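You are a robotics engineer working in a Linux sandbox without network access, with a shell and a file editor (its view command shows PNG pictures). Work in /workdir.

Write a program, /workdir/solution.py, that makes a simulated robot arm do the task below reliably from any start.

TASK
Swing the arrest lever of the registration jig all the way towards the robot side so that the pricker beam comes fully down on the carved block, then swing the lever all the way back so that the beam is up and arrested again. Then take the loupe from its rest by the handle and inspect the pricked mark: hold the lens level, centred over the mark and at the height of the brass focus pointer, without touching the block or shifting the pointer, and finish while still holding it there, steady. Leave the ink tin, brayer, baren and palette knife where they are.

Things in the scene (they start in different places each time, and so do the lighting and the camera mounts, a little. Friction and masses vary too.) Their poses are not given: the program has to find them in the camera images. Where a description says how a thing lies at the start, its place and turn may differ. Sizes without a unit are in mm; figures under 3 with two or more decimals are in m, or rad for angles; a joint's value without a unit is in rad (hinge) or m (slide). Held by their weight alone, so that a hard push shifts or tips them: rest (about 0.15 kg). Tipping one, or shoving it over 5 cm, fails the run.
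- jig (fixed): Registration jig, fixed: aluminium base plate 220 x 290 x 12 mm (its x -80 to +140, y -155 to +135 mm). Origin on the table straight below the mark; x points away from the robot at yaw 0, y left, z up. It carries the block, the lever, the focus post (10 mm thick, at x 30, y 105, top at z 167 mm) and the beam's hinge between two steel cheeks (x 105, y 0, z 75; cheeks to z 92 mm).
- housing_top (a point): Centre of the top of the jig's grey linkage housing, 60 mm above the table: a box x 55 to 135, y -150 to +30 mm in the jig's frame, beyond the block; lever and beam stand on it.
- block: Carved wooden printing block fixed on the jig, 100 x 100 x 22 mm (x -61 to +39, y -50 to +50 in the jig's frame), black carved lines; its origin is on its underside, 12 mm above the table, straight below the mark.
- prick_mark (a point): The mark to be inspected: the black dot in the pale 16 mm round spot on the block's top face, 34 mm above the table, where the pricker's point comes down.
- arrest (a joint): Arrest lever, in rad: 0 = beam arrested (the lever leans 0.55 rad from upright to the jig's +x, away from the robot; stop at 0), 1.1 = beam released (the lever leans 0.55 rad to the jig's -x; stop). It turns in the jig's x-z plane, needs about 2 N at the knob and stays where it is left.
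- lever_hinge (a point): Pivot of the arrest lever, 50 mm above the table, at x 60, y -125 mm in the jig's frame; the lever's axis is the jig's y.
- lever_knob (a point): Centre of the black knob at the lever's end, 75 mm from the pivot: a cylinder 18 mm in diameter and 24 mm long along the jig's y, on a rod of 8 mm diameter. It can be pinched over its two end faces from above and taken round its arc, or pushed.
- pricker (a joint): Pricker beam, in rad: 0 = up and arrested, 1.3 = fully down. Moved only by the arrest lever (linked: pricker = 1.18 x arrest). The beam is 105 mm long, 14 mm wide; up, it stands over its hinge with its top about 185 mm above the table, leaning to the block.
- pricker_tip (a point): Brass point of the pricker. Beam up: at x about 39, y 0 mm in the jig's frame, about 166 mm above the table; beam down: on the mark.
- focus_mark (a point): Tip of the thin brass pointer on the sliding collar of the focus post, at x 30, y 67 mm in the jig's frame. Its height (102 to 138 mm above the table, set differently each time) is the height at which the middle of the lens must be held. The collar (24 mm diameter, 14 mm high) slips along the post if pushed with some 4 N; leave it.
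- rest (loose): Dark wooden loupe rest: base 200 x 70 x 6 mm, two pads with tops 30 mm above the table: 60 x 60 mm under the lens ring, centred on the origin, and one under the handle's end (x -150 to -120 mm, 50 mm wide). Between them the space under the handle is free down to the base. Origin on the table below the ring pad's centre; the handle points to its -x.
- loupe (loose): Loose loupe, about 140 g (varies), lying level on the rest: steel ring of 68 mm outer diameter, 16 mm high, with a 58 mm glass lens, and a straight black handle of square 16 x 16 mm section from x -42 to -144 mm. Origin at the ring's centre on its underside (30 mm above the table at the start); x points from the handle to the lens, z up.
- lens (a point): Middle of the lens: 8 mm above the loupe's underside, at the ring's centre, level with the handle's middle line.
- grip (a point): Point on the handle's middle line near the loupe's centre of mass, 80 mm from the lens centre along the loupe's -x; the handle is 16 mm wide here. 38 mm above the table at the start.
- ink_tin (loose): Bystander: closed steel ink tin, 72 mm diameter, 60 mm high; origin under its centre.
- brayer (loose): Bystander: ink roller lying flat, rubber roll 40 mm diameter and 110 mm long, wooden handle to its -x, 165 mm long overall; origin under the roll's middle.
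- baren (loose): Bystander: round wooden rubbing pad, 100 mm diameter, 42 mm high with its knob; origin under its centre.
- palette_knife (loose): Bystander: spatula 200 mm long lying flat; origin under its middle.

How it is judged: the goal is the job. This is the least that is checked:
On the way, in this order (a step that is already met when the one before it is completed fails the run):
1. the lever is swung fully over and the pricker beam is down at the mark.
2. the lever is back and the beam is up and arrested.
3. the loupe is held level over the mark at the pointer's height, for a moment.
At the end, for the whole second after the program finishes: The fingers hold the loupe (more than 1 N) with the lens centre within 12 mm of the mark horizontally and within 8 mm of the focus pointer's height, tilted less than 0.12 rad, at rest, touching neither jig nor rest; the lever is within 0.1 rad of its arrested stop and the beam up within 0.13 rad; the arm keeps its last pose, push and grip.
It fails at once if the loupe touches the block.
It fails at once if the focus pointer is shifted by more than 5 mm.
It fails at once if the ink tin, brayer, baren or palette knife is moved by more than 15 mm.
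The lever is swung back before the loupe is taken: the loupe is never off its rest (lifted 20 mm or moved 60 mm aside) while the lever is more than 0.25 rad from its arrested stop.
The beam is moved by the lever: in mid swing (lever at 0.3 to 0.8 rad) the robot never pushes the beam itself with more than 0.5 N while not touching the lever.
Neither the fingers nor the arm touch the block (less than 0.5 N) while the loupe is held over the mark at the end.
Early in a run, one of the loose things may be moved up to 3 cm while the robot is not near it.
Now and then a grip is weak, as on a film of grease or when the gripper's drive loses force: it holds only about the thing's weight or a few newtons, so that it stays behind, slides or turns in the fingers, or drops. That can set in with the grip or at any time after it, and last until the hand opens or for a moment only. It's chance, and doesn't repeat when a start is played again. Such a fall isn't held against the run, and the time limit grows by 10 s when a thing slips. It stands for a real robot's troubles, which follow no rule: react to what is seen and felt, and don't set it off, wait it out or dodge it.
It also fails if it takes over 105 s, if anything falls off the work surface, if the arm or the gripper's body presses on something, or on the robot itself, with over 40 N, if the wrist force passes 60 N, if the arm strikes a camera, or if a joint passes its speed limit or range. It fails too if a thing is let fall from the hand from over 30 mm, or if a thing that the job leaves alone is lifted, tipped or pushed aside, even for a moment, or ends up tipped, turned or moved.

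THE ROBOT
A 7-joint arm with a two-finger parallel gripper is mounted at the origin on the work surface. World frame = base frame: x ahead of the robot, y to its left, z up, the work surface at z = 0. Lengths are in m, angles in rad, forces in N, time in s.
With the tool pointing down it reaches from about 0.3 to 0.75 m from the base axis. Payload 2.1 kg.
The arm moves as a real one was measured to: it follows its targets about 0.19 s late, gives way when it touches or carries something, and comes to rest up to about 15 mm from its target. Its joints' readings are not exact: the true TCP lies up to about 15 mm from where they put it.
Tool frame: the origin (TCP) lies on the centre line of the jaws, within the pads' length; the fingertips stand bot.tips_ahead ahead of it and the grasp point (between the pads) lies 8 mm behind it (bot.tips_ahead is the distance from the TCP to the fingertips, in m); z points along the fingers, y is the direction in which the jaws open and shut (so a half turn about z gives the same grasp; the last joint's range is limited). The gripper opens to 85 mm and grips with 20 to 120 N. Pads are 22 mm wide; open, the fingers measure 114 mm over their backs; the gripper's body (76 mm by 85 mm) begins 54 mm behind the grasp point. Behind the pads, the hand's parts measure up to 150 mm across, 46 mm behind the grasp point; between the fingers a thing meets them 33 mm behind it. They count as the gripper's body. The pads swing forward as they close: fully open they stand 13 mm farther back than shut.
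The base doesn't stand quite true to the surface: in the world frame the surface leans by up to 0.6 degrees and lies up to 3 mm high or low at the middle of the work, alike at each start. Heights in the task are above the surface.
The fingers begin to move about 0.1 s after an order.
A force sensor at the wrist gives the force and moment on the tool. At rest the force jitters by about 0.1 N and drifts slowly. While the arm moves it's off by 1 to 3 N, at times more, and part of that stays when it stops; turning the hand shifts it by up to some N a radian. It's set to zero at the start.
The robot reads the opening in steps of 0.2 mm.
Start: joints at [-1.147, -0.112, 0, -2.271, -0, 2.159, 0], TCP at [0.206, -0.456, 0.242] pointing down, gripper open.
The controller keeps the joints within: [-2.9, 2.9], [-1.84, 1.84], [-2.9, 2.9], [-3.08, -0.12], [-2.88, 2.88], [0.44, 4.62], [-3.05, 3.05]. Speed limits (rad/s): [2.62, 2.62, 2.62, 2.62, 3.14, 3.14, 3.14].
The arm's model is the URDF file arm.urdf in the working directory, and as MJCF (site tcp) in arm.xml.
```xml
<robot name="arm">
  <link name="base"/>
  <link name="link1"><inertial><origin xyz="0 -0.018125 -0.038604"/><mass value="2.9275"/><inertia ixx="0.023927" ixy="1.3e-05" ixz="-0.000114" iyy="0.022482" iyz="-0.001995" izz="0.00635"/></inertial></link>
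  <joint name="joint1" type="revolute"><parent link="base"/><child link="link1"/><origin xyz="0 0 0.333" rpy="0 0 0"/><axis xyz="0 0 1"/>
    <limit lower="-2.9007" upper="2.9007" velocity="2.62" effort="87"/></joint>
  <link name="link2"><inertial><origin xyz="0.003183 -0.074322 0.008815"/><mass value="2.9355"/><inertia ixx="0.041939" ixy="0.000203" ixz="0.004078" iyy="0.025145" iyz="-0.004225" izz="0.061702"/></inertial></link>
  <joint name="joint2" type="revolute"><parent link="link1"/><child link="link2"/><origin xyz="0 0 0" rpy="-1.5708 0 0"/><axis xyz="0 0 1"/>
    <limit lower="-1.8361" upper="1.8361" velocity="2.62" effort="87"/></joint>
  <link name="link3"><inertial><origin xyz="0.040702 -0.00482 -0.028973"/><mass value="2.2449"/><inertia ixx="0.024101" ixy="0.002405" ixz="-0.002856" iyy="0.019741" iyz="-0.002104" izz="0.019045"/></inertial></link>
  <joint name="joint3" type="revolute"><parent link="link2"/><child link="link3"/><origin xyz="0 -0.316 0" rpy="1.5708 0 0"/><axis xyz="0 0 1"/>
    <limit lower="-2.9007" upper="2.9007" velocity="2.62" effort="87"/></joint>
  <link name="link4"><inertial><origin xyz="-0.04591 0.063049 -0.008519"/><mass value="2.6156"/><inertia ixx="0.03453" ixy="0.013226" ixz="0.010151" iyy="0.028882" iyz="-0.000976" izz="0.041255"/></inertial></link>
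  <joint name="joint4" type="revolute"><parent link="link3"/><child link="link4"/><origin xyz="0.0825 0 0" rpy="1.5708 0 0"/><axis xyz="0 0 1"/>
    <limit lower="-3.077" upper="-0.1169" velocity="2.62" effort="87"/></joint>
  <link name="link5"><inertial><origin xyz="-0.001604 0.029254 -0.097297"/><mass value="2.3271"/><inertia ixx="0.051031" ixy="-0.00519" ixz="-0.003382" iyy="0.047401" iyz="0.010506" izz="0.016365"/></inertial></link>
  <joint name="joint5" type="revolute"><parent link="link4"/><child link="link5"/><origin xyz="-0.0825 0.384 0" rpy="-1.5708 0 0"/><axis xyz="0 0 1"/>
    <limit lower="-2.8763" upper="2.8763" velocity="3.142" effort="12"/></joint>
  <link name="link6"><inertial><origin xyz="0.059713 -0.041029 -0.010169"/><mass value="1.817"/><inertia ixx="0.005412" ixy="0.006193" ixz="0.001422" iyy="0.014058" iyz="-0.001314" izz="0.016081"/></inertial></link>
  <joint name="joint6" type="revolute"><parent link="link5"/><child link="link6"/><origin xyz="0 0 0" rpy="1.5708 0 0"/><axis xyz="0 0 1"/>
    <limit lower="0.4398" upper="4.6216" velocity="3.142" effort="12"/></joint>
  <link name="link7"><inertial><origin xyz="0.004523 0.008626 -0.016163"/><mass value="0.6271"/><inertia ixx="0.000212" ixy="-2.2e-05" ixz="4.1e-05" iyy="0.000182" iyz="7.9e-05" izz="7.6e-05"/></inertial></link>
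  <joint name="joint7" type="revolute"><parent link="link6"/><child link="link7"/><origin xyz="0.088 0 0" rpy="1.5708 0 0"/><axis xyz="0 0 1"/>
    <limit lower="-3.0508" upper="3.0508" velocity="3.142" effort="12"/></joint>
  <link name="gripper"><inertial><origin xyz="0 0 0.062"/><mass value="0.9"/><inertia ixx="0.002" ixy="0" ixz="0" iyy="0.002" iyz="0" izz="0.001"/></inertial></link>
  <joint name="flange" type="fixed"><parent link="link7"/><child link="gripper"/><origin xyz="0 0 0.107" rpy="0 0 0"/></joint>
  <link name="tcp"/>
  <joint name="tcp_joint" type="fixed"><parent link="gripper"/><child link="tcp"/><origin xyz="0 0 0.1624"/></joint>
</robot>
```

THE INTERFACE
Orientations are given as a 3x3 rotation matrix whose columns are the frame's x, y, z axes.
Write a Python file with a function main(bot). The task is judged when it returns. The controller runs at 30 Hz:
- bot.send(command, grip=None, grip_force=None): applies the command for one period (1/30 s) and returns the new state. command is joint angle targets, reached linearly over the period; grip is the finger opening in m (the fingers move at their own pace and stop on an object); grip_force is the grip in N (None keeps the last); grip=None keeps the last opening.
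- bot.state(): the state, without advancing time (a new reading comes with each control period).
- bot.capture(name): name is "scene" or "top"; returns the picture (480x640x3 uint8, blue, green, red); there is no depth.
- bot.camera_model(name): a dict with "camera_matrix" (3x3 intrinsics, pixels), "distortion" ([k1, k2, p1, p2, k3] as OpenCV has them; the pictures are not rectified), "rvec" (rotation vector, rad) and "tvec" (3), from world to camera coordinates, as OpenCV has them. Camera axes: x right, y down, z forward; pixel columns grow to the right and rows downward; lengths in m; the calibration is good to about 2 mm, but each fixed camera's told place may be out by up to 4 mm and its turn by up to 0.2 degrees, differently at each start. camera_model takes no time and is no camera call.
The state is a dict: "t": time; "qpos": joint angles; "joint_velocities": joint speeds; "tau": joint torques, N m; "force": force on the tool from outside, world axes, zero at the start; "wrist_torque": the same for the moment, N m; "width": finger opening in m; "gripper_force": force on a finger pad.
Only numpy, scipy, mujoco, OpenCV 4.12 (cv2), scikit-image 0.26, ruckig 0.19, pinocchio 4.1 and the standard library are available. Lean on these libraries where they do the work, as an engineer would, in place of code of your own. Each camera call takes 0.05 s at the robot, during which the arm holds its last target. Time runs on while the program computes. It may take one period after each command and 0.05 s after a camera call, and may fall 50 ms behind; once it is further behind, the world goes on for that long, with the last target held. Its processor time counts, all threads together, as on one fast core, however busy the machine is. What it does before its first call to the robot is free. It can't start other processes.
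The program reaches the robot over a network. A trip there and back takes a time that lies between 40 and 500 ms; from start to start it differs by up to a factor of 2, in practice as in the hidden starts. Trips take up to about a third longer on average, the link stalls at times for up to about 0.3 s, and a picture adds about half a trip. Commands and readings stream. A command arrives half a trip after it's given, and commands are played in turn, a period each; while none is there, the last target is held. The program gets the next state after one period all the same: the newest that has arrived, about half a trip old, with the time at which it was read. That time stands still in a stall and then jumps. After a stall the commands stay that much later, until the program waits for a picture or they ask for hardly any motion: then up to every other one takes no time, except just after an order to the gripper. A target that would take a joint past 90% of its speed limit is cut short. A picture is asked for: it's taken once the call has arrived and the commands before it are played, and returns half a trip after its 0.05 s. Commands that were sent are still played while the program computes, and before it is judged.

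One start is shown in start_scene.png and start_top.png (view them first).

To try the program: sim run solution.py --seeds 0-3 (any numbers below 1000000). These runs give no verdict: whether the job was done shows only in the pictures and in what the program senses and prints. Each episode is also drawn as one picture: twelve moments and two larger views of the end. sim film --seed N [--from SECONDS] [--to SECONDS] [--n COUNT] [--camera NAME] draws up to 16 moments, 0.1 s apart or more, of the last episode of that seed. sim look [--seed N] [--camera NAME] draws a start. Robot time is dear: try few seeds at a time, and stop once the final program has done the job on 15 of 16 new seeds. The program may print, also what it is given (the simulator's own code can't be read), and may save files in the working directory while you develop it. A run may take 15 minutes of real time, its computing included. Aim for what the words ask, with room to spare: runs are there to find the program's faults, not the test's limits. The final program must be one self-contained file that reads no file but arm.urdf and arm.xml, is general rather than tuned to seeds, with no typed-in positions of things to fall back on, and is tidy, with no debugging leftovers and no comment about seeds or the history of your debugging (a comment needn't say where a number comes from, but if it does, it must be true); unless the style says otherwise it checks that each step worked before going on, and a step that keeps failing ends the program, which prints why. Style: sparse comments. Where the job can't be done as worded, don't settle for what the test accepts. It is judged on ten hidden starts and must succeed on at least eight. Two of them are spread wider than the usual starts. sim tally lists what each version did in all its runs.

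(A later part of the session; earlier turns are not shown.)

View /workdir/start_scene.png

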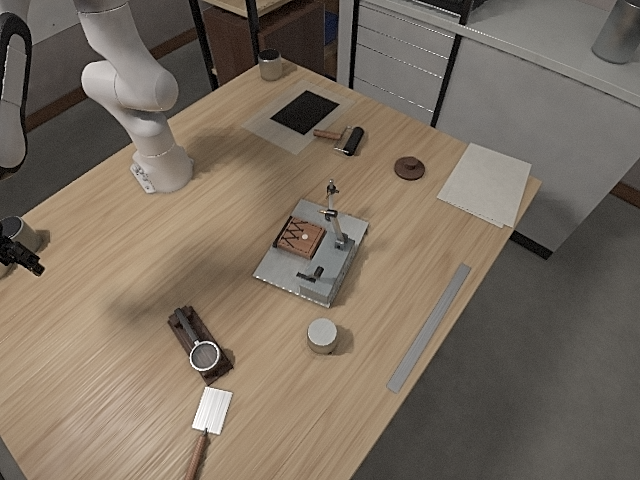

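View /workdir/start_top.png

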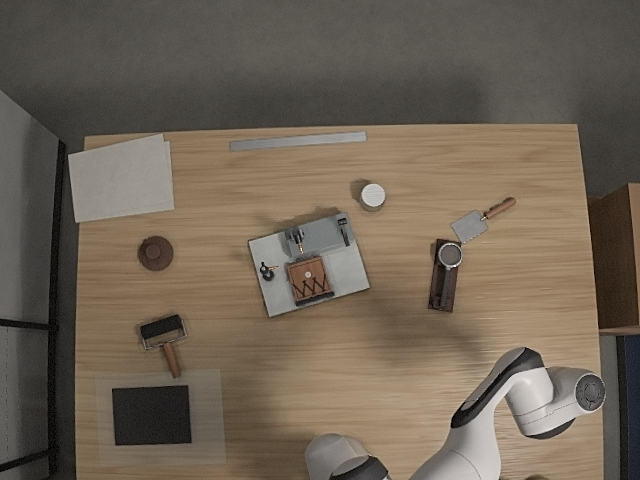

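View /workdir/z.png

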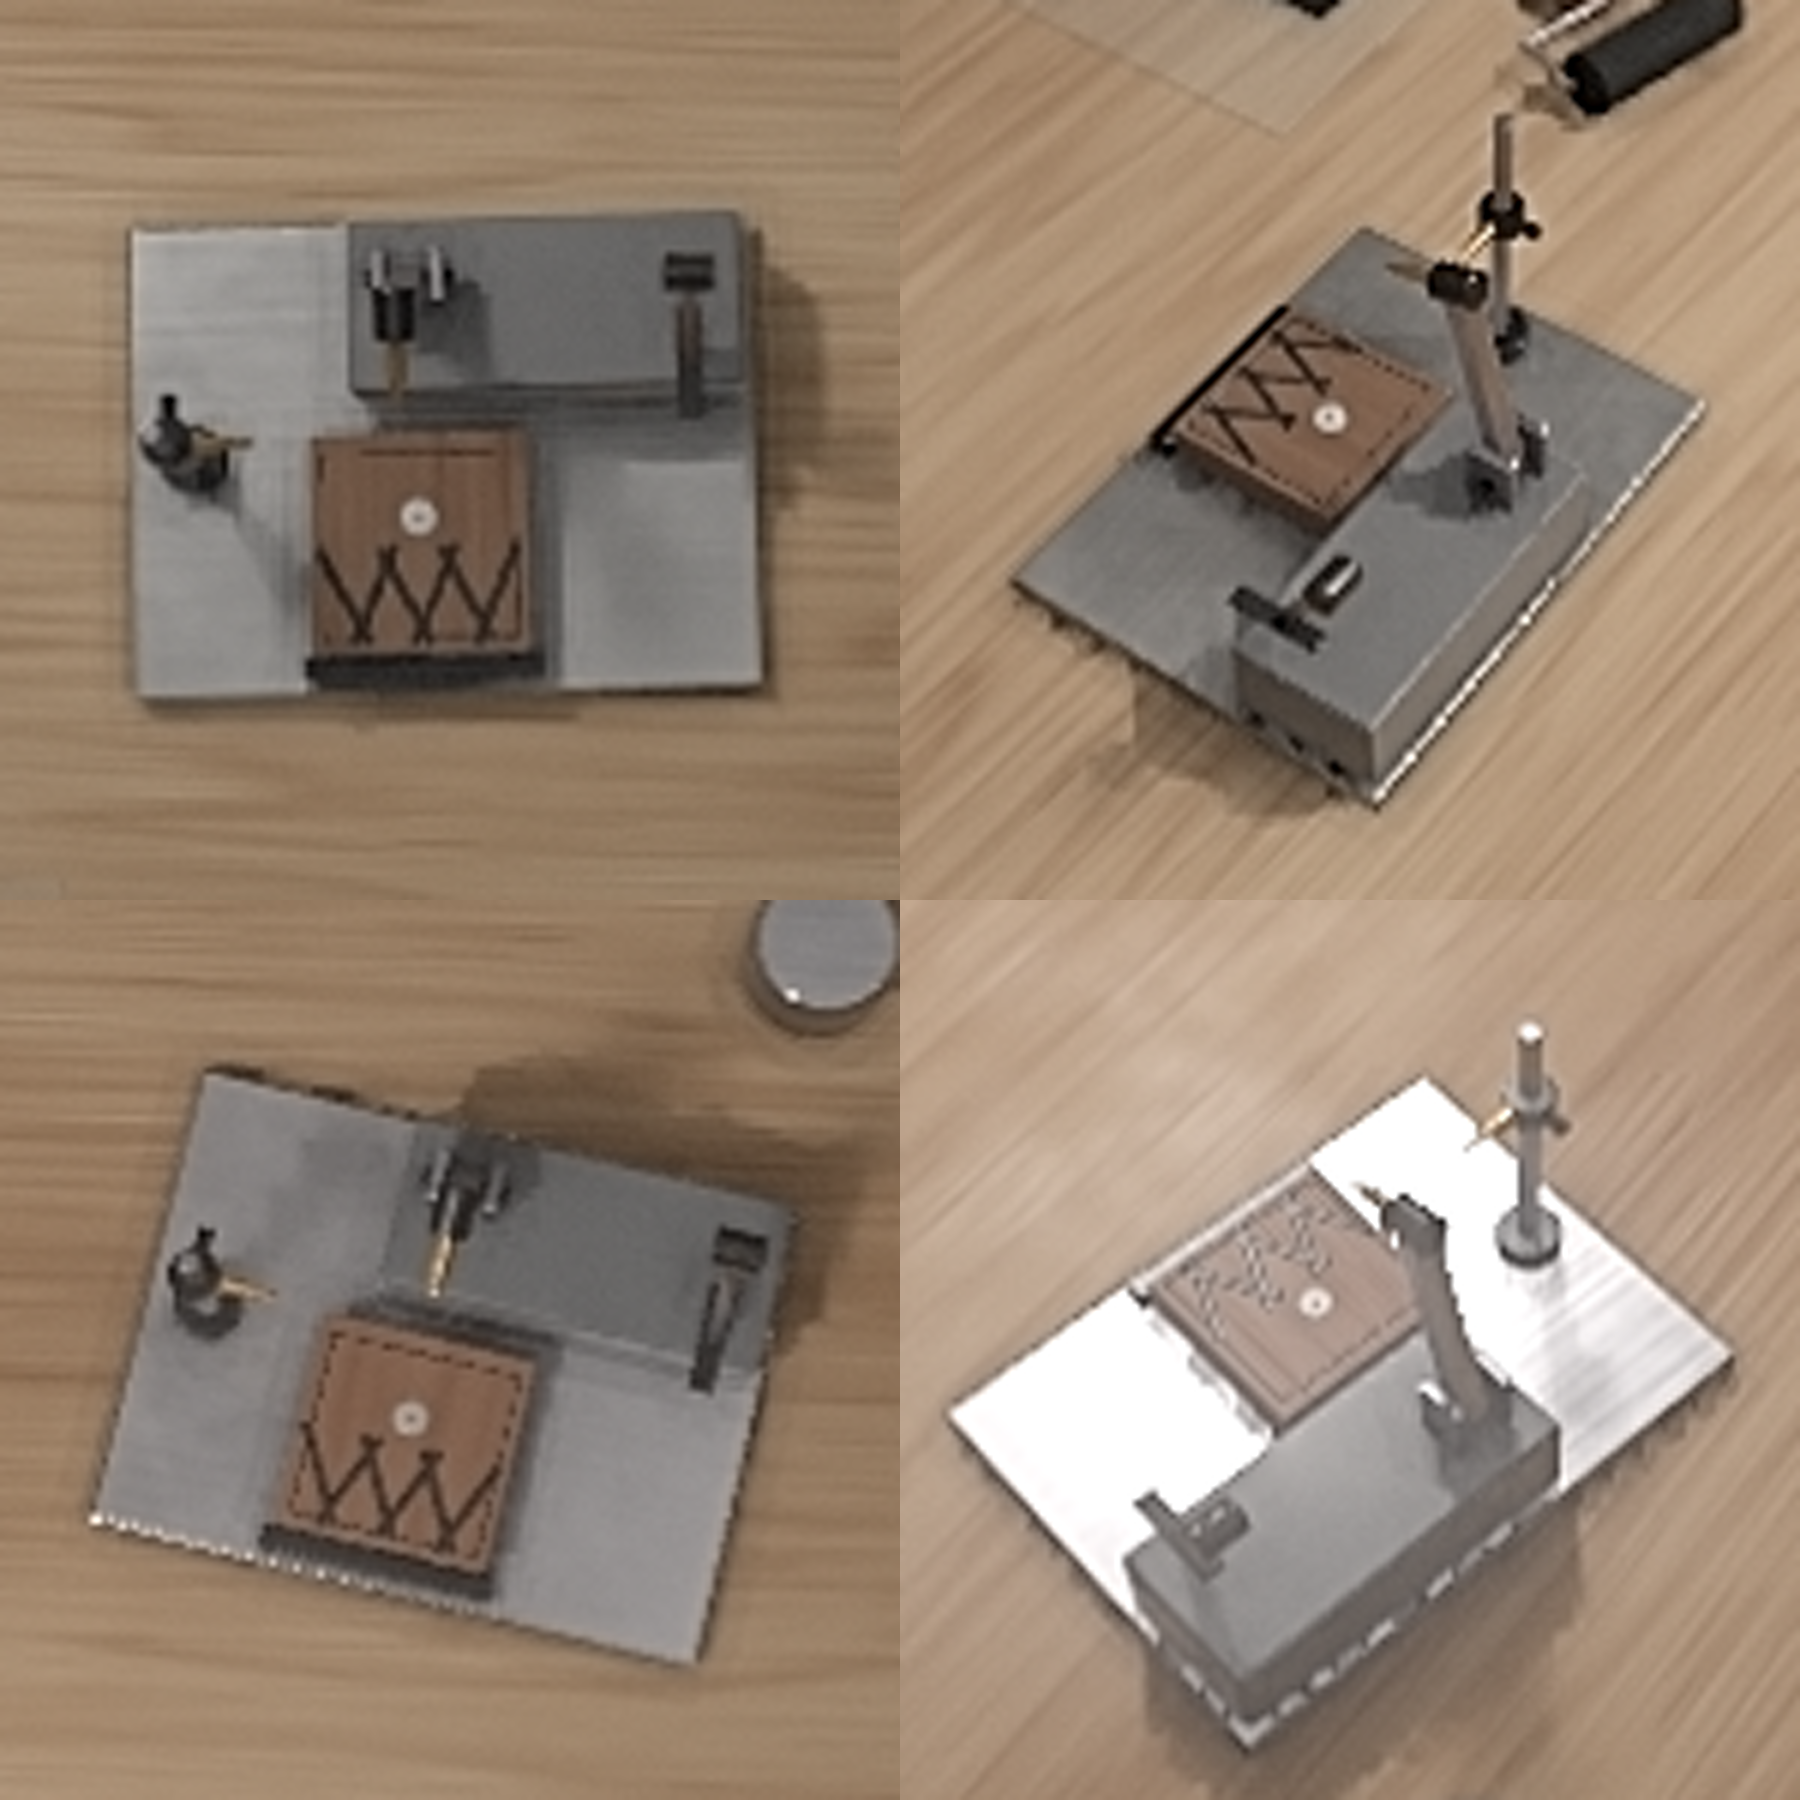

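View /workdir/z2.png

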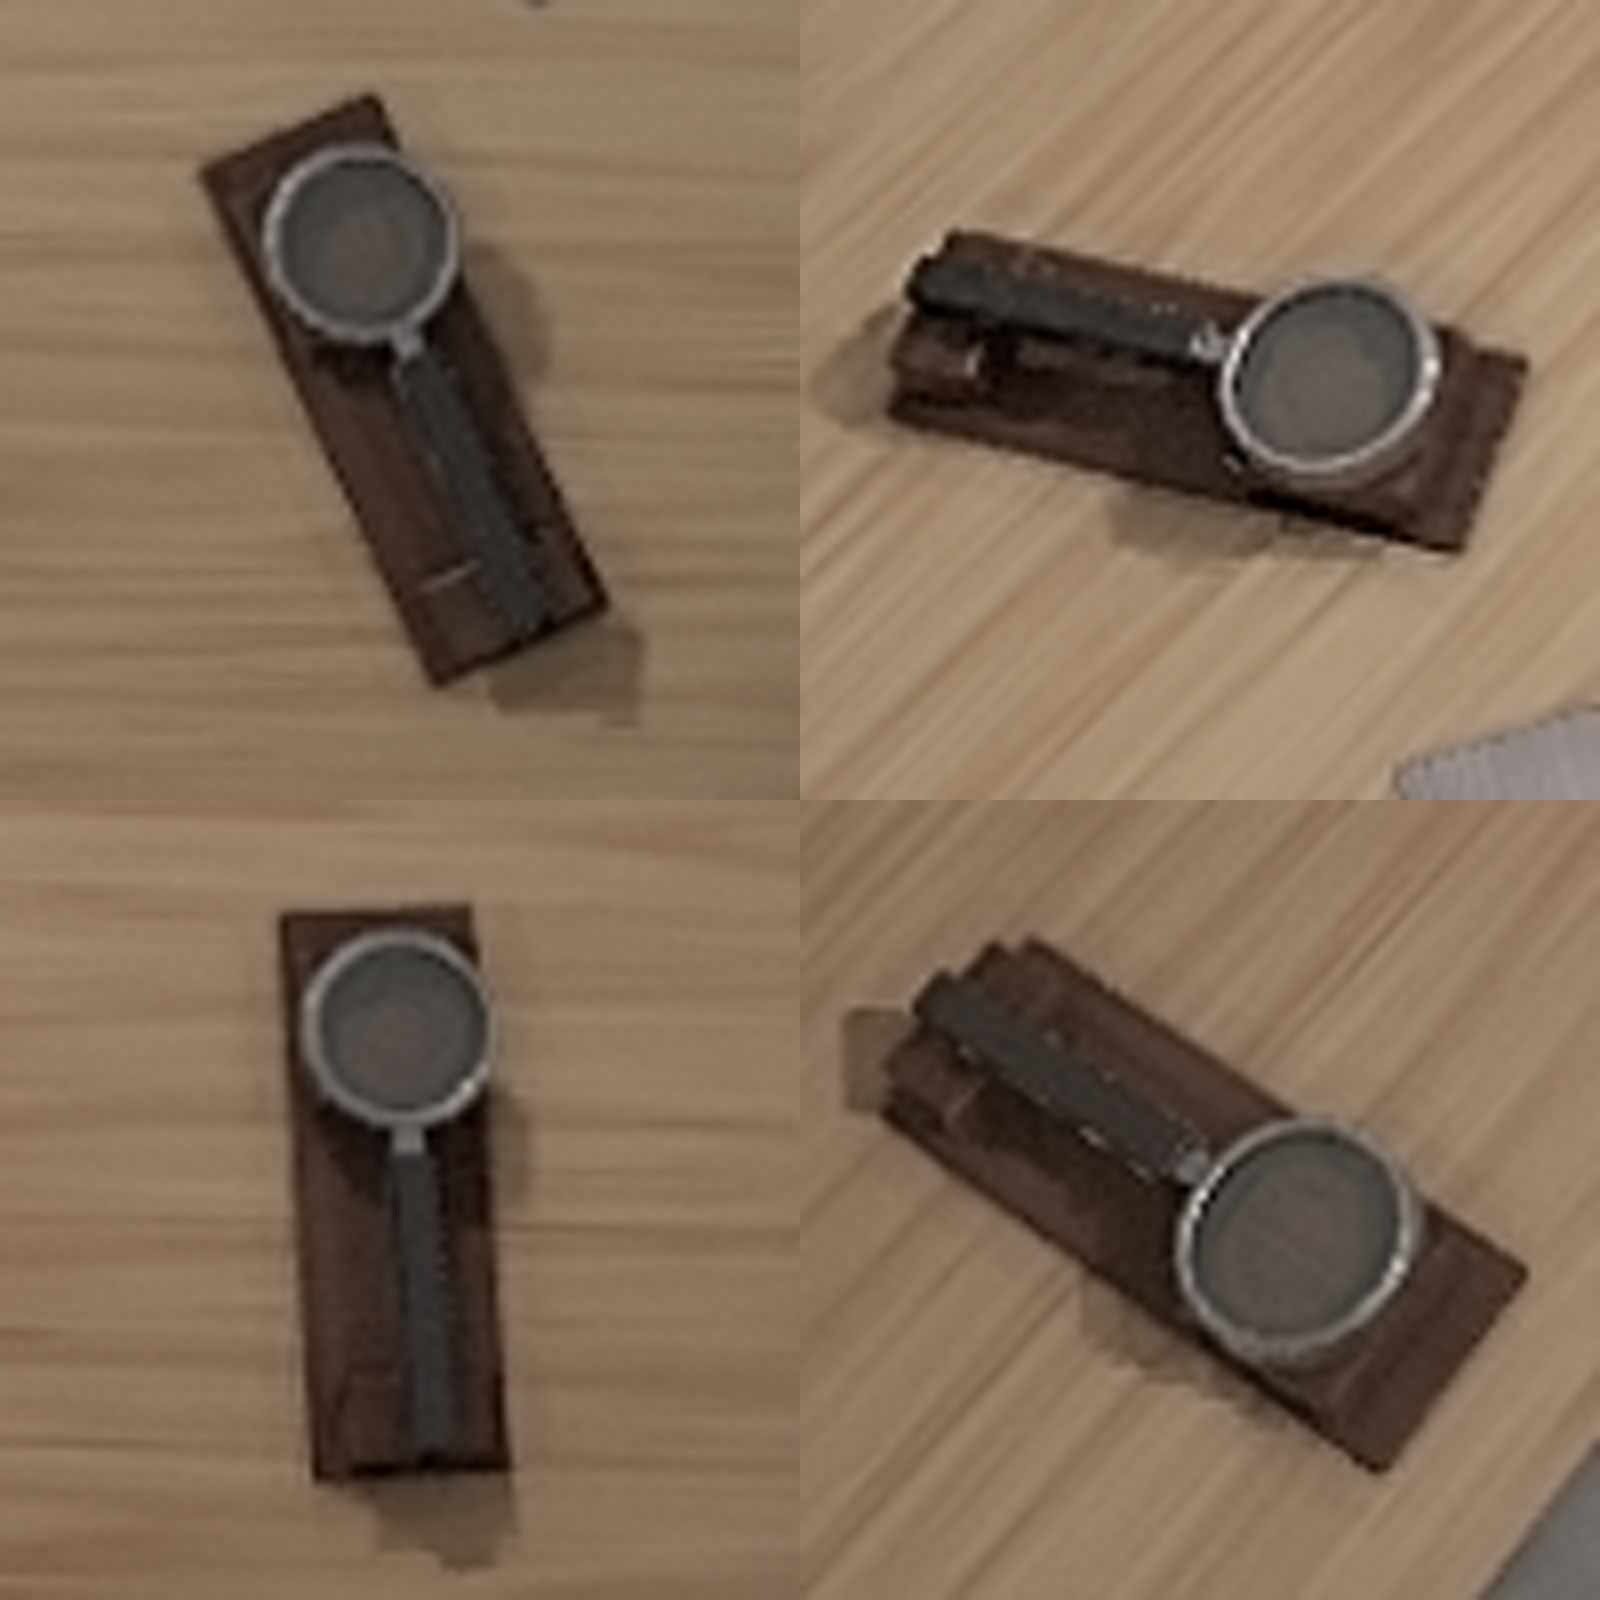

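```bash
cd /workdir; cat > vis.py <<'E'
import cv2
import numpy as np
from scipy.optimize import minimize
from scipy.spatial.transform import Rotation

cv2.setNumThreads(1)
UP = np.array([0.0, 0.0, 1.0])
MARK = np.array([0.0, 0.0, 0.034])
POST = np.array([0.030, 0.105, 0.0])


def rot(axis, angle):
    return Rotation.from_euler(axis, angle).as_matrix()


def unit(v):
    return v / np.linalg.norm(v, axis=-1, keepdims=True)


class Frame:
    def __init__(self, origin, yaw):
        self.origin, self.yaw, self.R = np.array(origin, float), yaw, rot("z", yaw)

    def world(self, p):
        return np.asarray(p) @ self.R.T + self.origin

    def local(self, p):
        return (np.asarray(p) - self.origin) @ self.R


class Camera:
    def __init__(self, model):
        self.K = np.array(model["camera_matrix"], float)
        self.dist = np.array(model["distortion"], float)
        self.R = cv2.Rodrigues(np.array(model["rvec"], float))[0]
        self.centre = -self.R.T @ np.ravel(model["tvec"])
        self.maps = cv2.initUndistortRectifyMap(self.K, self.dist, None, self.zoomed(), (1280, 960), cv2.CV_32FC1)
        self.image = None

    def zoomed(self):
        return np.diag([2.0, 2.0, 1.0]) @ self.K

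    def load(self, pictures):
        mean = np.mean(pictures, axis=0, dtype=np.float32)
        self.image = cv2.remap(mean, *self.maps, cv2.INTER_CUBIC).clip(0, 255)

    def project(self, points):
        h = (points - self.centre) @ (self.zoomed() @ self.R).T
        return h[..., :2] / h[..., 2:]

    def pixels(self, uv):
        flat = uv.reshape(-1, uv.shape[-2], 2).astype(np.float32)
        colours = cv2.remap(self.image, flat, None, cv2.INTER_LINEAR, borderMode=cv2.BORDER_REPLICATE)
        return colours.reshape(uv.shape[:-1] + (3,))

    def sample(self, points):
        return self.pixels(self.project(points))

    def contrast(self, points, tangents, reach=1.6):
        uv = self.project(points)
        normal = unit(self.project(points + 1e-3 * tangents) - uv)[..., ::-1] * [reach, -reach]
        return self.pixels(uv + normal), self.pixels(uv - normal)


def grid(xs, ys, z):
    return np.stack(np.broadcast_arrays(xs[:, None], ys[None, :], z), -1)


def warmth(colours):
    return (colours[..., 2] - colours[..., 0]) / (colours.sum(-1) + 30)


def outline(x0, x1, y0, y1, z, step=0.004):
    corners = np.array([[x0, y0, z], [x1, y0, z], [x1, y1, z], [x0, y1, z], [x0, y0, z]])
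    points, tangents = [], []
    for a, b in zip(corners, corners[1:]):
        n = int(np.linalg.norm(b - a) / step)
        points.append(np.linspace(a, b, n + 2)[1:-1])
        tangents.append(np.tile(unit(b - a), (n, 1)))
    return np.vstack(points), np.vstack(tangents)


def climb(score, start, steps):
    start, steps = np.array(start, float), np.array(steps, float)
    simplex = np.vstack([np.zeros(len(start)), np.eye(len(start))])
    best = minimize(lambda d: -score(start + d * steps), simplex[0], method="Nelder-Mead",
                    options={"initial_simplex": simplex, "xatol": 0.03, "fatol": np.inf})
    return start + best.x * steps, -best.fun


def within(p, x0, x1, y0, y1):
    return (p[..., 0] > x0) & (p[..., 0] < x1) & (p[..., 1] > y0) & (p[..., 1] < y1)


def rough_jig(top):
    cell = 0.005
    xs, ys = np.arange(0.05, 1.0, cell), np.arange(-0.55, 0.65, cell)
    view = warmth(top.sample(grid(xs, ys, 0.02))).clip(0, 0.1).astype(np.float32)
    span = np.arange(-44, 45) * cell
    best = (-1, None)
    for yaw in np.arange(-1.2, 1.21, 0.05):
        p = grid(span, span, 0.0) @ rot("z", yaw)
        grey = within(p, -0.08, 0.14, -0.155, 0.135) & ~within(p, -0.061, 0.039, -0.05, 0.05)
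        used = within(p, -0.105, 0.165, -0.18, 0.16)
        template = used * (grey[used].mean() - grey)
        match = cv2.matchTemplate(view, (template / template.clip(0).sum()).astype(np.float32), cv2.TM_CCORR)
        _, value, _, (j, i) = cv2.minMaxLoc(match)
        if value > best[0]:
            best = (value, (xs[i + 44], ys[j + 44], yaw))
    return np.array(best[1]), best[0] / 0.1


def jig_edges(camera, pose):
    eye = Frame([*pose[:2], 0], pose[2]).local(camera.centre)
    parts = [outline(-0.08, 0.14, -0.155, 0.135, 0.012), outline(-0.061, 0.039, -0.05, 0.05, 0.034, 0.002)]
    points, tangents = (np.vstack(a) for a in zip(*parts))
    hidden = np.zeros(len(points), bool)
    for z in np.linspace(0.036, 0.06, 5):
        hidden |= within(points + (eye - points) * (z - points[:, 2:]) / (eye[2] - points[:, 2:]), 0.053, 0.137, -0.152, 0.032)
    return points[~hidden], tangents[~hidden]


def spot_score(camera, centre):
    a = np.linspace(0, 2 * np.pi, 24, endpoint=False)
    circle = np.stack([np.cos(a), np.sin(a), 0 * a], -1)
    blue = camera.sample(centre + np.array([0.005, 0.0065, 0.0095, 0.011])[:, None, None] * circle)[..., 0]
    return blue[:2].mean() - blue[2:].mean()


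def fit_jig(camera, guess):
    points, tangents = jig_edges(camera, guess)

    def score(pose):
        frame = Frame([*pose[:2], 0], pose[2])
        a, b = camera.contrast(frame.world(points), tangents @ frame.R.T)
        step = np.abs(warmth(a) - warmth(b)) / 0.05 + np.abs(a - b).mean(-1) / 60
        return np.tanh(step).mean() + spot_score(camera, frame.world(MARK)) / 150

    near = np.arange(-0.015, 0.0151, 0.003)
    start = max((guess + [dx, dy, 0] for dx in near for dy in near), key=score)
    pose, quality = climb(score, start, [0.002, 0.002, 0.02])
    spot, contrast = climb(lambda p: spot_score(camera, np.r_[p, MARK[2]]), pose[:2], [0.001, 0.001])
    return pose, quality, spot, contrast
E
cat > t1.py <<'E'
from vis import *
import pickle,time
rows=[]
for i in range(12):
    d=pickle.load(open('caps/%d.pkl'%i,'rb'))
    t=time.time()
    C={n:Camera(d[n+'_m']) for n in ('top','scene')}
    for n in C:C[n].load(d[n])
    g,q=rough_jig(C['top']);t1=time.time()-t
    a=fit_jig(C['top'],g);b=fit_jig(C['scene'],a[0])
    print(i,round(q,2),(a[0]).round(3),((g-a[0])*1e3).round(),((b[0]-a[0])*1e3).round(1),np.round([a[1],b[1],a[3],b[3]],2),((a[2]-a[0][:2])*1e3).round(1),((b[2]-b[0][:2])*1e3).round(1),round(t1,2),round(time.time()-t,2))
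    J=Frame([*b[2],0],a[0][2]);c=C['scene'];p=J.world(POST)
    s=unit(np.cross(UP,c.centre-p))
    P=p+np.arange(.21,.04,-.0004)[:,None,None]*UP+np.arange(-.05,.05,.0003)[None,:,None]*s
    im=c.sample(P).astype(np.uint8)
    for z in (.102,.138,.167):cv2.line(im,(0,int((.21-z)/.0004)),(40,int((.21-z)/.0004)),(0,255,0))
    im[::8,167]=(0,0,255)
    rows.append(im)
cv2.imwrite('z.png',np.vstack([np.hstack(rows[:6]),np.hstack(rows[6:])]))
E
python t1.py
```

View /workdir/z.png

```text
0 0.75 [ 0.491  0.179 -0.222] [-1.  1. 22.] [-9.9  2.   3.4] [ 1.48  1.32 89.07 70.28] [ 0. -0.] [-0.4  0.4] 0.17 0.29
1 0.79 [0.513 0.068 0.271] [  2.   2. -21.] [ 3.3 -7.3  1. ] [ 1.38  1.52 78.71 87.71] [-0.1  0.2] [-0.   0.1] 0.15 0.24
2 0.81 [ 0.493  0.098 -0.237] [  2.  -3. -13.] [-8.2  3.4 -8. ] [ 1.39  1.4  77.41 86.53] [0.1 0.1] [-0.1  0.2] 0.13 0.24
3 0.78 [0.43  0.162 0.052] [ 0. -2. -2.] [-1.8  3.6 -0.2] [ 1.36  1.49 81.58 95.62] [0.3 0.3] [-0.1  0.1] 0.14 0.22
4 0.74 [ 0.551  0.157 -0.255] [-1. -2.  5.] [-2.2  5.2  0.2] [ 1.37  1.22 74.68 70.71] [0.1 0. ] [-0.2  0.5] 0.11 0.2
5 0.84 [ 0.504  0.223 -0.127] [ 1. -3. 27.] [-2.7  0.4  2.6] [ 1.37  1.37 77.74 62.41] [0.1 0.2] [ 0.3 -0.1] 0.11 0.18
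6 0.71 [ 0.535  0.208 -0.069] [ 0. -3. 19.] [1.1 5.3 4. ] [ 1.28  1.3  69.32 67.19] [0.4 0.2] [-0.3  0.7] 0.1 0.19
7 0.85 [0.445 0.092 0.085] [ 0. -2. 15.] [-2.6  4.5  2.5] [ 1.37  1.35 74.25 79.15] [0.1 0.2] [-0.3  0.5] 0.1 0.18
8 0.8 [0.504 0.22  0.168] [ 1.  0. 32.] [ 3.8 -0.3 -1.8] [ 1.34  1.27 72.77 76.5 ] [ 0.2 -0.1] [-0.2 -0.1] 0.11 0.22
9 0.67 [0.467 0.204 0.169] [  3.   1. -19.] [-10.5   4.    0.6] [ 1.39  1.46 83.69 82.02] [0.  0.2] [0.3 0.2] 0.1 0.19
10 0.78 [ 0.496  0.055 -0.211] [-1.  0. 11.] [1.5 4.3 3.4] [ 1.24  1.28 60.01 66.26] [0.1 0.2] [-0.1  0.2] 0.1 0.19
11 0.73 [ 0.551  0.037 -0.247] [-1. -2. -3.] [ 1.4 -0.5  4.8] [ 1.36  1.42 73.16 84.73] [ 0.  -0.1] [-0.   0.3] 0.11 0.19
```

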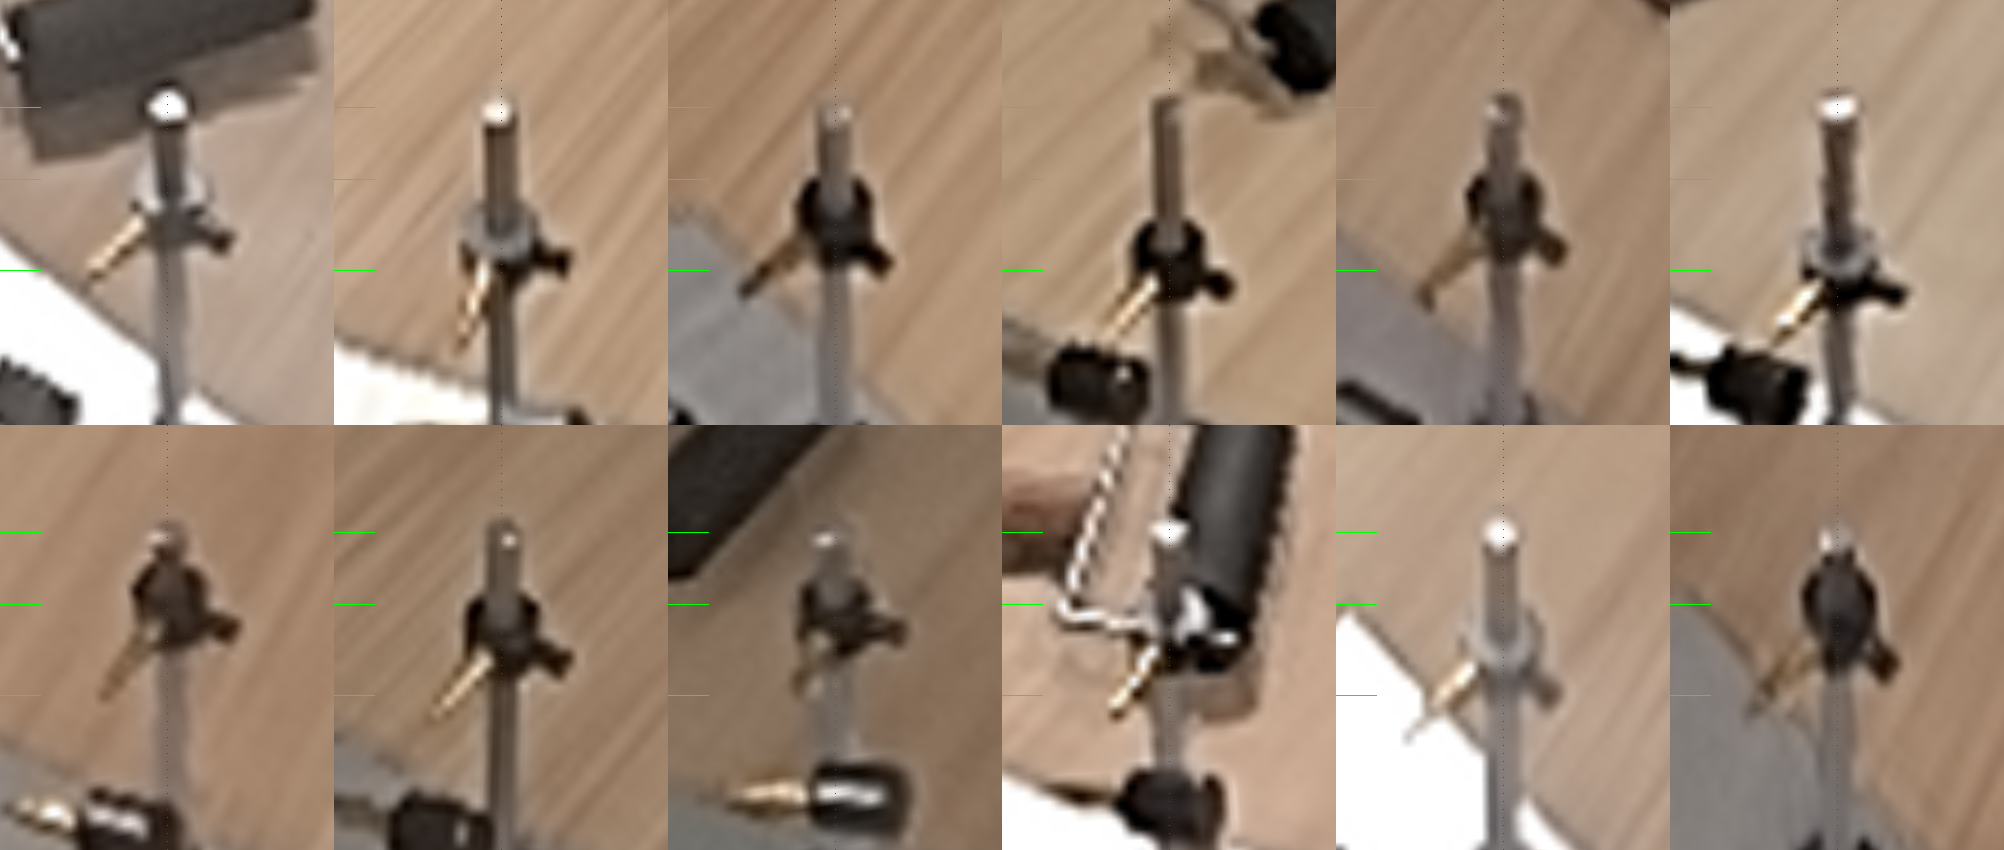

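```bash
cd /workdir; cat >> vis.py <<'E'


def circle(radius, z, angles):
    c, s = np.cos(angles), np.sin(angles)
    return np.stack([radius * c, radius * s, z + 0 * c], -1), np.stack([-s, c, 0 * c], -1)


def flanks(a, b, radius_a, radius_b, eye, count):
    a, b = np.array(a, float), np.array(b, float)
    side = unit(np.cross(b - a, eye))
    lines = [np.linspace(a + s * radius_a * side, b + s * radius_b * side, count) for s in (1, -1)]
    return [(line, np.tile(unit(line[-1] - line[0]), (count, 1))) for line in lines]


def collar_parts(eye):
    facing = np.arctan2(eye[1], eye[0])
    arc = np.linspace(0.5, 1.3, 6)
    return dict(far=[circle(0.012, 0.007, facing + np.pi + np.r_[arc, -arc])],
        near=[circle(0.012, 0.007, facing + np.linspace(-1.2, 1.2, 8))],
        low=[circle(0.012, -0.007, facing + np.linspace(-1.2, 1.2, 14))],
        ptr=flanks([0, -0.014, 0], [0, -0.034, 0], 0.003, 0.0015, eye, 9),
        screw=flanks([0.015, 0, 0], [0.023, 0, 0], 0.0035, 0.0035, eye, 5))
E
cat > t2.py <<'E'
from vis import *
import pickle,time,sys
import matplotlib
E
cat > t2.py <<'E'
from vis import *
import pickle,time,sys
rows=[]
for i in range(12):
    d=pickle.load(open('caps/%d.pkl'%i,'rb'))
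    C={n:Camera(d[n+'_m']) for n in ('top','scene')}
    for n in C:C[n].load(d[n])
    g,q=rough_jig(C['top'])
    a=fit_jig(C['top'],g);b=fit_jig(C['scene'],a[0])
    J=Frame([*b[0][:2],0],a[0][2]);c=C['scene'];p=J.world(POST)
    eye=J.local(c.centre)-POST-.12*UP
    H=np.arange(.092,.148,.0005);out={};tot=0;allp=[]
    for k,v in collar_parts(eye).items():
        P,T=(np.vstack(x) for x in zip(*v));allp.append(P)
        A,B=c.contrast(J.world(P+POST+H[:,None,None]*UP),T@J.R.T)
        s=np.tanh(np.abs(warmth(A)-warmth(B))/.15+np.abs(A-B).mean(-1)/(A+B+40).mean(-1)*3).sum(1)
        out[k]=round(H[s.argmax()]*1e3,1);tot=tot+s
    h=H[tot.argmax()]
    print(i,round(h*1e3,1),{k:float(v) for k,v in out.items()},(tot.max()/len(np.vstack(allp))).round(2),(tot[abs(H-h)>.006].max()/tot.max()).round(2))
    uv=c.project(J.world(np.vstack(allp)+POST+h*UP));o=c.project(J.world(POST+h*UP)).astype(int)-[28,28]
    im=cv2.resize(c.image[o[1]:o[1]+56,o[0]:o[0]+56].astype(np.uint8),None,fx=8,fy=8,interpolation=cv2.INTER_CUBIC)
    for u in (uv-o+.5)*8:cv2.circle(im,tuple(u.astype(int)),2,(0,255,0),-1)
    rows.append(im)
cv2.imwrite('z.png',np.vstack([np.hstack(rows[i:i+4]) for i in (0,4,8)]))
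E
python t2.py
```

View /workdir/z.png

```text
0 130.5 {'far': 102.0, 'near': 131.0, 'low': 145.0, 'ptr': 124.5, 'screw': 128.5} 0.57 0.82
1 113.5 {'far': 92.0, 'near': 101.5, 'low': 115.5, 'ptr': 118.0, 'screw': 113.0} 0.67 0.81
2 122.5 {'far': 121.0, 'near': 121.0, 'low': 134.5, 'ptr': 122.5, 'screw': 124.0} 0.9 0.7
3 105.0 {'far': 103.5, 'near': 112.5, 'low': 126.5, 'ptr': 113.0, 'screw': 107.0} 0.75 0.89
4 124.5 {'far': 122.5, 'near': 112.5, 'low': 126.5, 'ptr': 123.5, 'screw': 126.5} 0.77 0.66
5 104.5 {'far': 92.0, 'near': 94.0, 'low': 113.5, 'ptr': 97.5, 'screw': 103.5} 0.72 0.79
6 138.0 {'far': 136.0, 'near': 126.0, 'low': 138.0, 'ptr': 136.0, 'screw': 140.0} 0.76 0.67
7 126.0 {'far': 126.0, 'near': 124.5, 'low': 137.5, 'ptr': 134.5, 'screw': 127.0} 0.79 0.81
8 133.5 {'far': 131.5, 'near': 129.0, 'low': 135.5, 'ptr': 135.5, 'screw': 133.5} 0.69 0.68
9 129.5 {'far': 111.5, 'near': 129.5, 'low': 140.0, 'ptr': 131.5, 'screw': 133.0} 0.78 0.82
10 122.5 {'far': 95.5, 'near': 121.5, 'low': 134.0, 'ptr': 123.5, 'screw': 121.0} 0.46 0.78
11 133.5 {'far': 132.0, 'near': 122.0, 'low': 136.0, 'ptr': 132.0, 'screw': 135.0} 0.69 0.65
```

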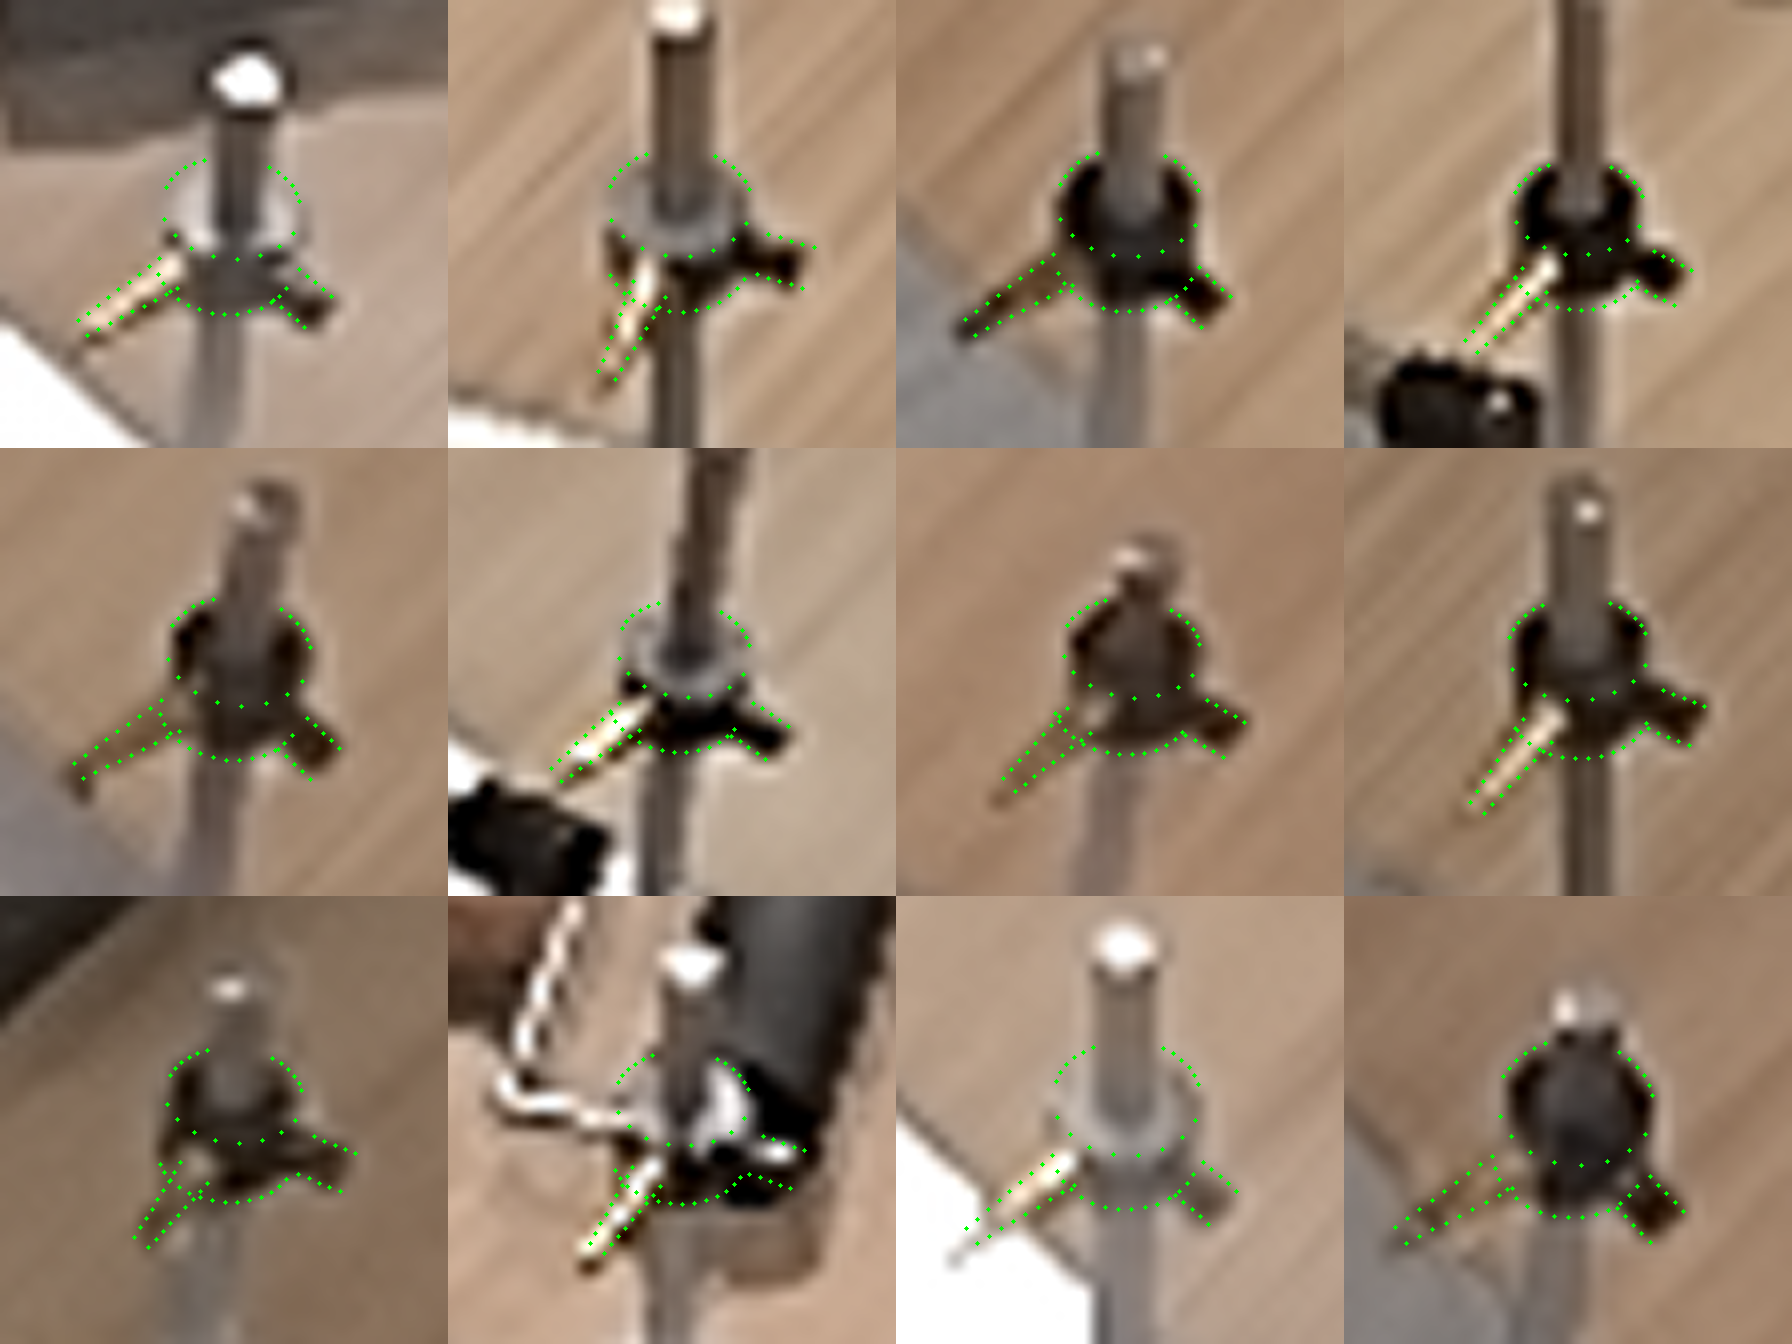

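```bash
cd /workdir; cat > exp1.py <<'E'
import mujoco,pickle,os
def tool(yaw,pitch=0.0):
    return rot("z",yaw)@rot("y",-pitch)@np.diag([1.0,-1.0,-1.0])
class Arm:
    def __init__(s,bot):
        s.bot=bot;s.m=mujoco.MjModel.from_xml_path("arm.xml");s.d=mujoco.MjData(s.m)
        s.st=bot.state();s.q=np.array(s.st['qpos']);s.p,s.R=s.fk(s.q);s.log=[];s.g=None
    def fk(s,q):
        s.d.qpos[:]=q;mujoco.mj_kinematics(s.m,s.d)
        return s.d.site_xpos[0].copy(),s.d.site_xmat[0].reshape(3,3).copy()
    def ik(s,p,R,q):
        J=np.zeros((6,7));q=q.copy()
        for _ in range(3):
            a,B=s.fk(q);mujoco.mj_comPos(s.m,s.d);mujoco.mj_jacSite(s.m,s.d,J[:3],J[3:],0)
            e=np.r_[p-a,cv2.Rodrigues(R@B.T)[0].ravel()]
            n=np.zeros(7);n[2]=-0.03*q[2]
            q+=n+J.T@np.linalg.solve(J@J.T+1e-5*np.eye(6),e-J@n)
        return q
    def step(s):
        s.q=s.ik(s.p,s.R,s.q);s.st=s.bot.send(s.q,s.g,20)
        s.log.append(np.r_[s.st['t'],s.p,s.fk(s.st['qpos'])[0],s.st['force'],s.q,s.st['qpos'],s.st['tau'],s.st['width']])
    def move(s,p,R,T):
        p0,R0=s.p,s.R;w=Rotation.from_matrix(R@R0.T).as_rotvec()
        for u in np.linspace(0,1,int(T*30)+1)[1:]:
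            u=u**3*(10-15*u+6*u*u);s.p=p0+u*(p-p0);s.R=Rotation.from_rotvec(u*w).as_matrix()@R0;s.step()
    def hold(s,T):
        for _ in range(int(T*30)):s.step()
def main(bot):
    C={n:Camera(bot.camera_model(n)) for n in ('top','scene')}
    for n in C:C[n].load([bot.capture(n)])
    g,q=rough_jig(C['top']);a=fit_jig(C['top'],g);b=fit_jig(C['scene'],a[0])
    J=Frame([*b[0][:2],0],a[0][2]);A=Arm(bot);print(A.R.round(2),J.origin,J.yaw)
    shots=[]
    def shot():shots.append((A.fk(bot.state()['qpos']),{n:bot.capture(n) for n in C}))
    R=tool(J.yaw-np.pi/2);A.g=0.
    A.move(J.world([-.02,-.25,.2]),R,2.5);A.hold(1.5)
    A.move(J.world([-.02,-.25,.11]),R,1);A.hold(1.5);shot()
    A.move(J.world([.095,-.072,.2]),R,1.5)
    A.move(J.world([.095,-.072,.10]),R,1.5);A.hold(1.5);f0=A.st['force']
    while A.st['force'][2]-f0[2]<6 and A.p[2]>.04:
        A.p=A.p-UP*.01/30;A.step()
    A.hold(1);print(A.p,A.fk(A.st['qpos'])[0],A.st['force']-f0);shot()
    A.move(J.world([.095,-.072,.2]),R,1);A.hold(1)
    for d in ([.002,0,0],[.002,0,0],[0,.002,0],[0,0,-.002],[0,0,-.002],[-.004,0,0]):
        A.move(A.p+d,R,.2);A.hold(.7)
    os.makedirs('e1',exist_ok=True)
    pickle.dump((np.array(A.log),shots,{n:bot.camera_model(n) for n in C},J.origin,J.yaw),open('e1/%d.pkl'%len(os.listdir('e1')),'wb'))
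E
cat vis.py exp1.py > run1.py; for s in 0 1 3; do sim run run1.py --seeds $s; done; python -c "import matplotlib"
```

```text
seed 0: ran (25.85 s, 0.05 s of it while the program computed)
  peaks (forces smoothed over 0.04 s; joint_speed as a share of its limit): {'wrist_N': 8.09, 'joint_speed': 0.37}
  printed:
    [[ 0.41 -0.91 -0.  ]
     [-0.91 -0.41  0.  ]
     [-0.   -0.   -1.  ]] [0.48160398 0.18128052 0.        ] -0.22448991733670515
    [0.55819237 0.0899393  0.06933333] [0.55418329 0.08979955 0.07956245] [-2.92378458 -0.67295079  8.14068446]
seed 0 drawn, picture: /workdir/pics/film_13_0.png
1 run
seed 1: ran (25.82 s, 0.05 s of it while the program computed)
  peaks (forces smoothed over 0.04 s; joint_speed as a share of its limit): {'wrist_N': 8.44, 'joint_speed': 0.25}
  printed:
    [[ 0.41 -0.91 -0.  ]
     [-0.91 -0.41  0.  ]
     [-0.   -0.   -1.  ]] [0.51593035 0.06075373 0.        ] 0.2710469880939908
    [0.62673931 0.0168177  0.06766667] [0.62298552 0.015366   0.07992261] [-3.11550863  0.06410857  7.81905649]
seed 1 drawn, picture: /workdir/pics/film_14_1.png
1 run
seed 3: ran (27.17 s, 0.05 s of it while the program computed)
  peaks (forces smoothed over 0.04 s; joint_speed as a share of its limit): {'wrist_N': 10.85, 'joint_speed': 0.3}
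  printed:
    [[ 0.41 -0.91 -0.  ]
     [-0.91 -0.41  0.  ]
     [-0.   -0.   -1.  ]] [0.42775108 0.16565895 0.        ] 0.04829479724060787
    [0.52611619 0.09832912 0.06633333] [0.52248863 0.09837262 0.07921258] [-3.41521087 -0.55891952 10.83373708]
seed 3 drawn, picture: /workdir/pics/film_15_3.png
1 run
Traceback (most recent call last):
  File "<string>", line 1, in <module>
    import matplotlib
ModuleNotFoundError: No module named 'matplotlib'
```

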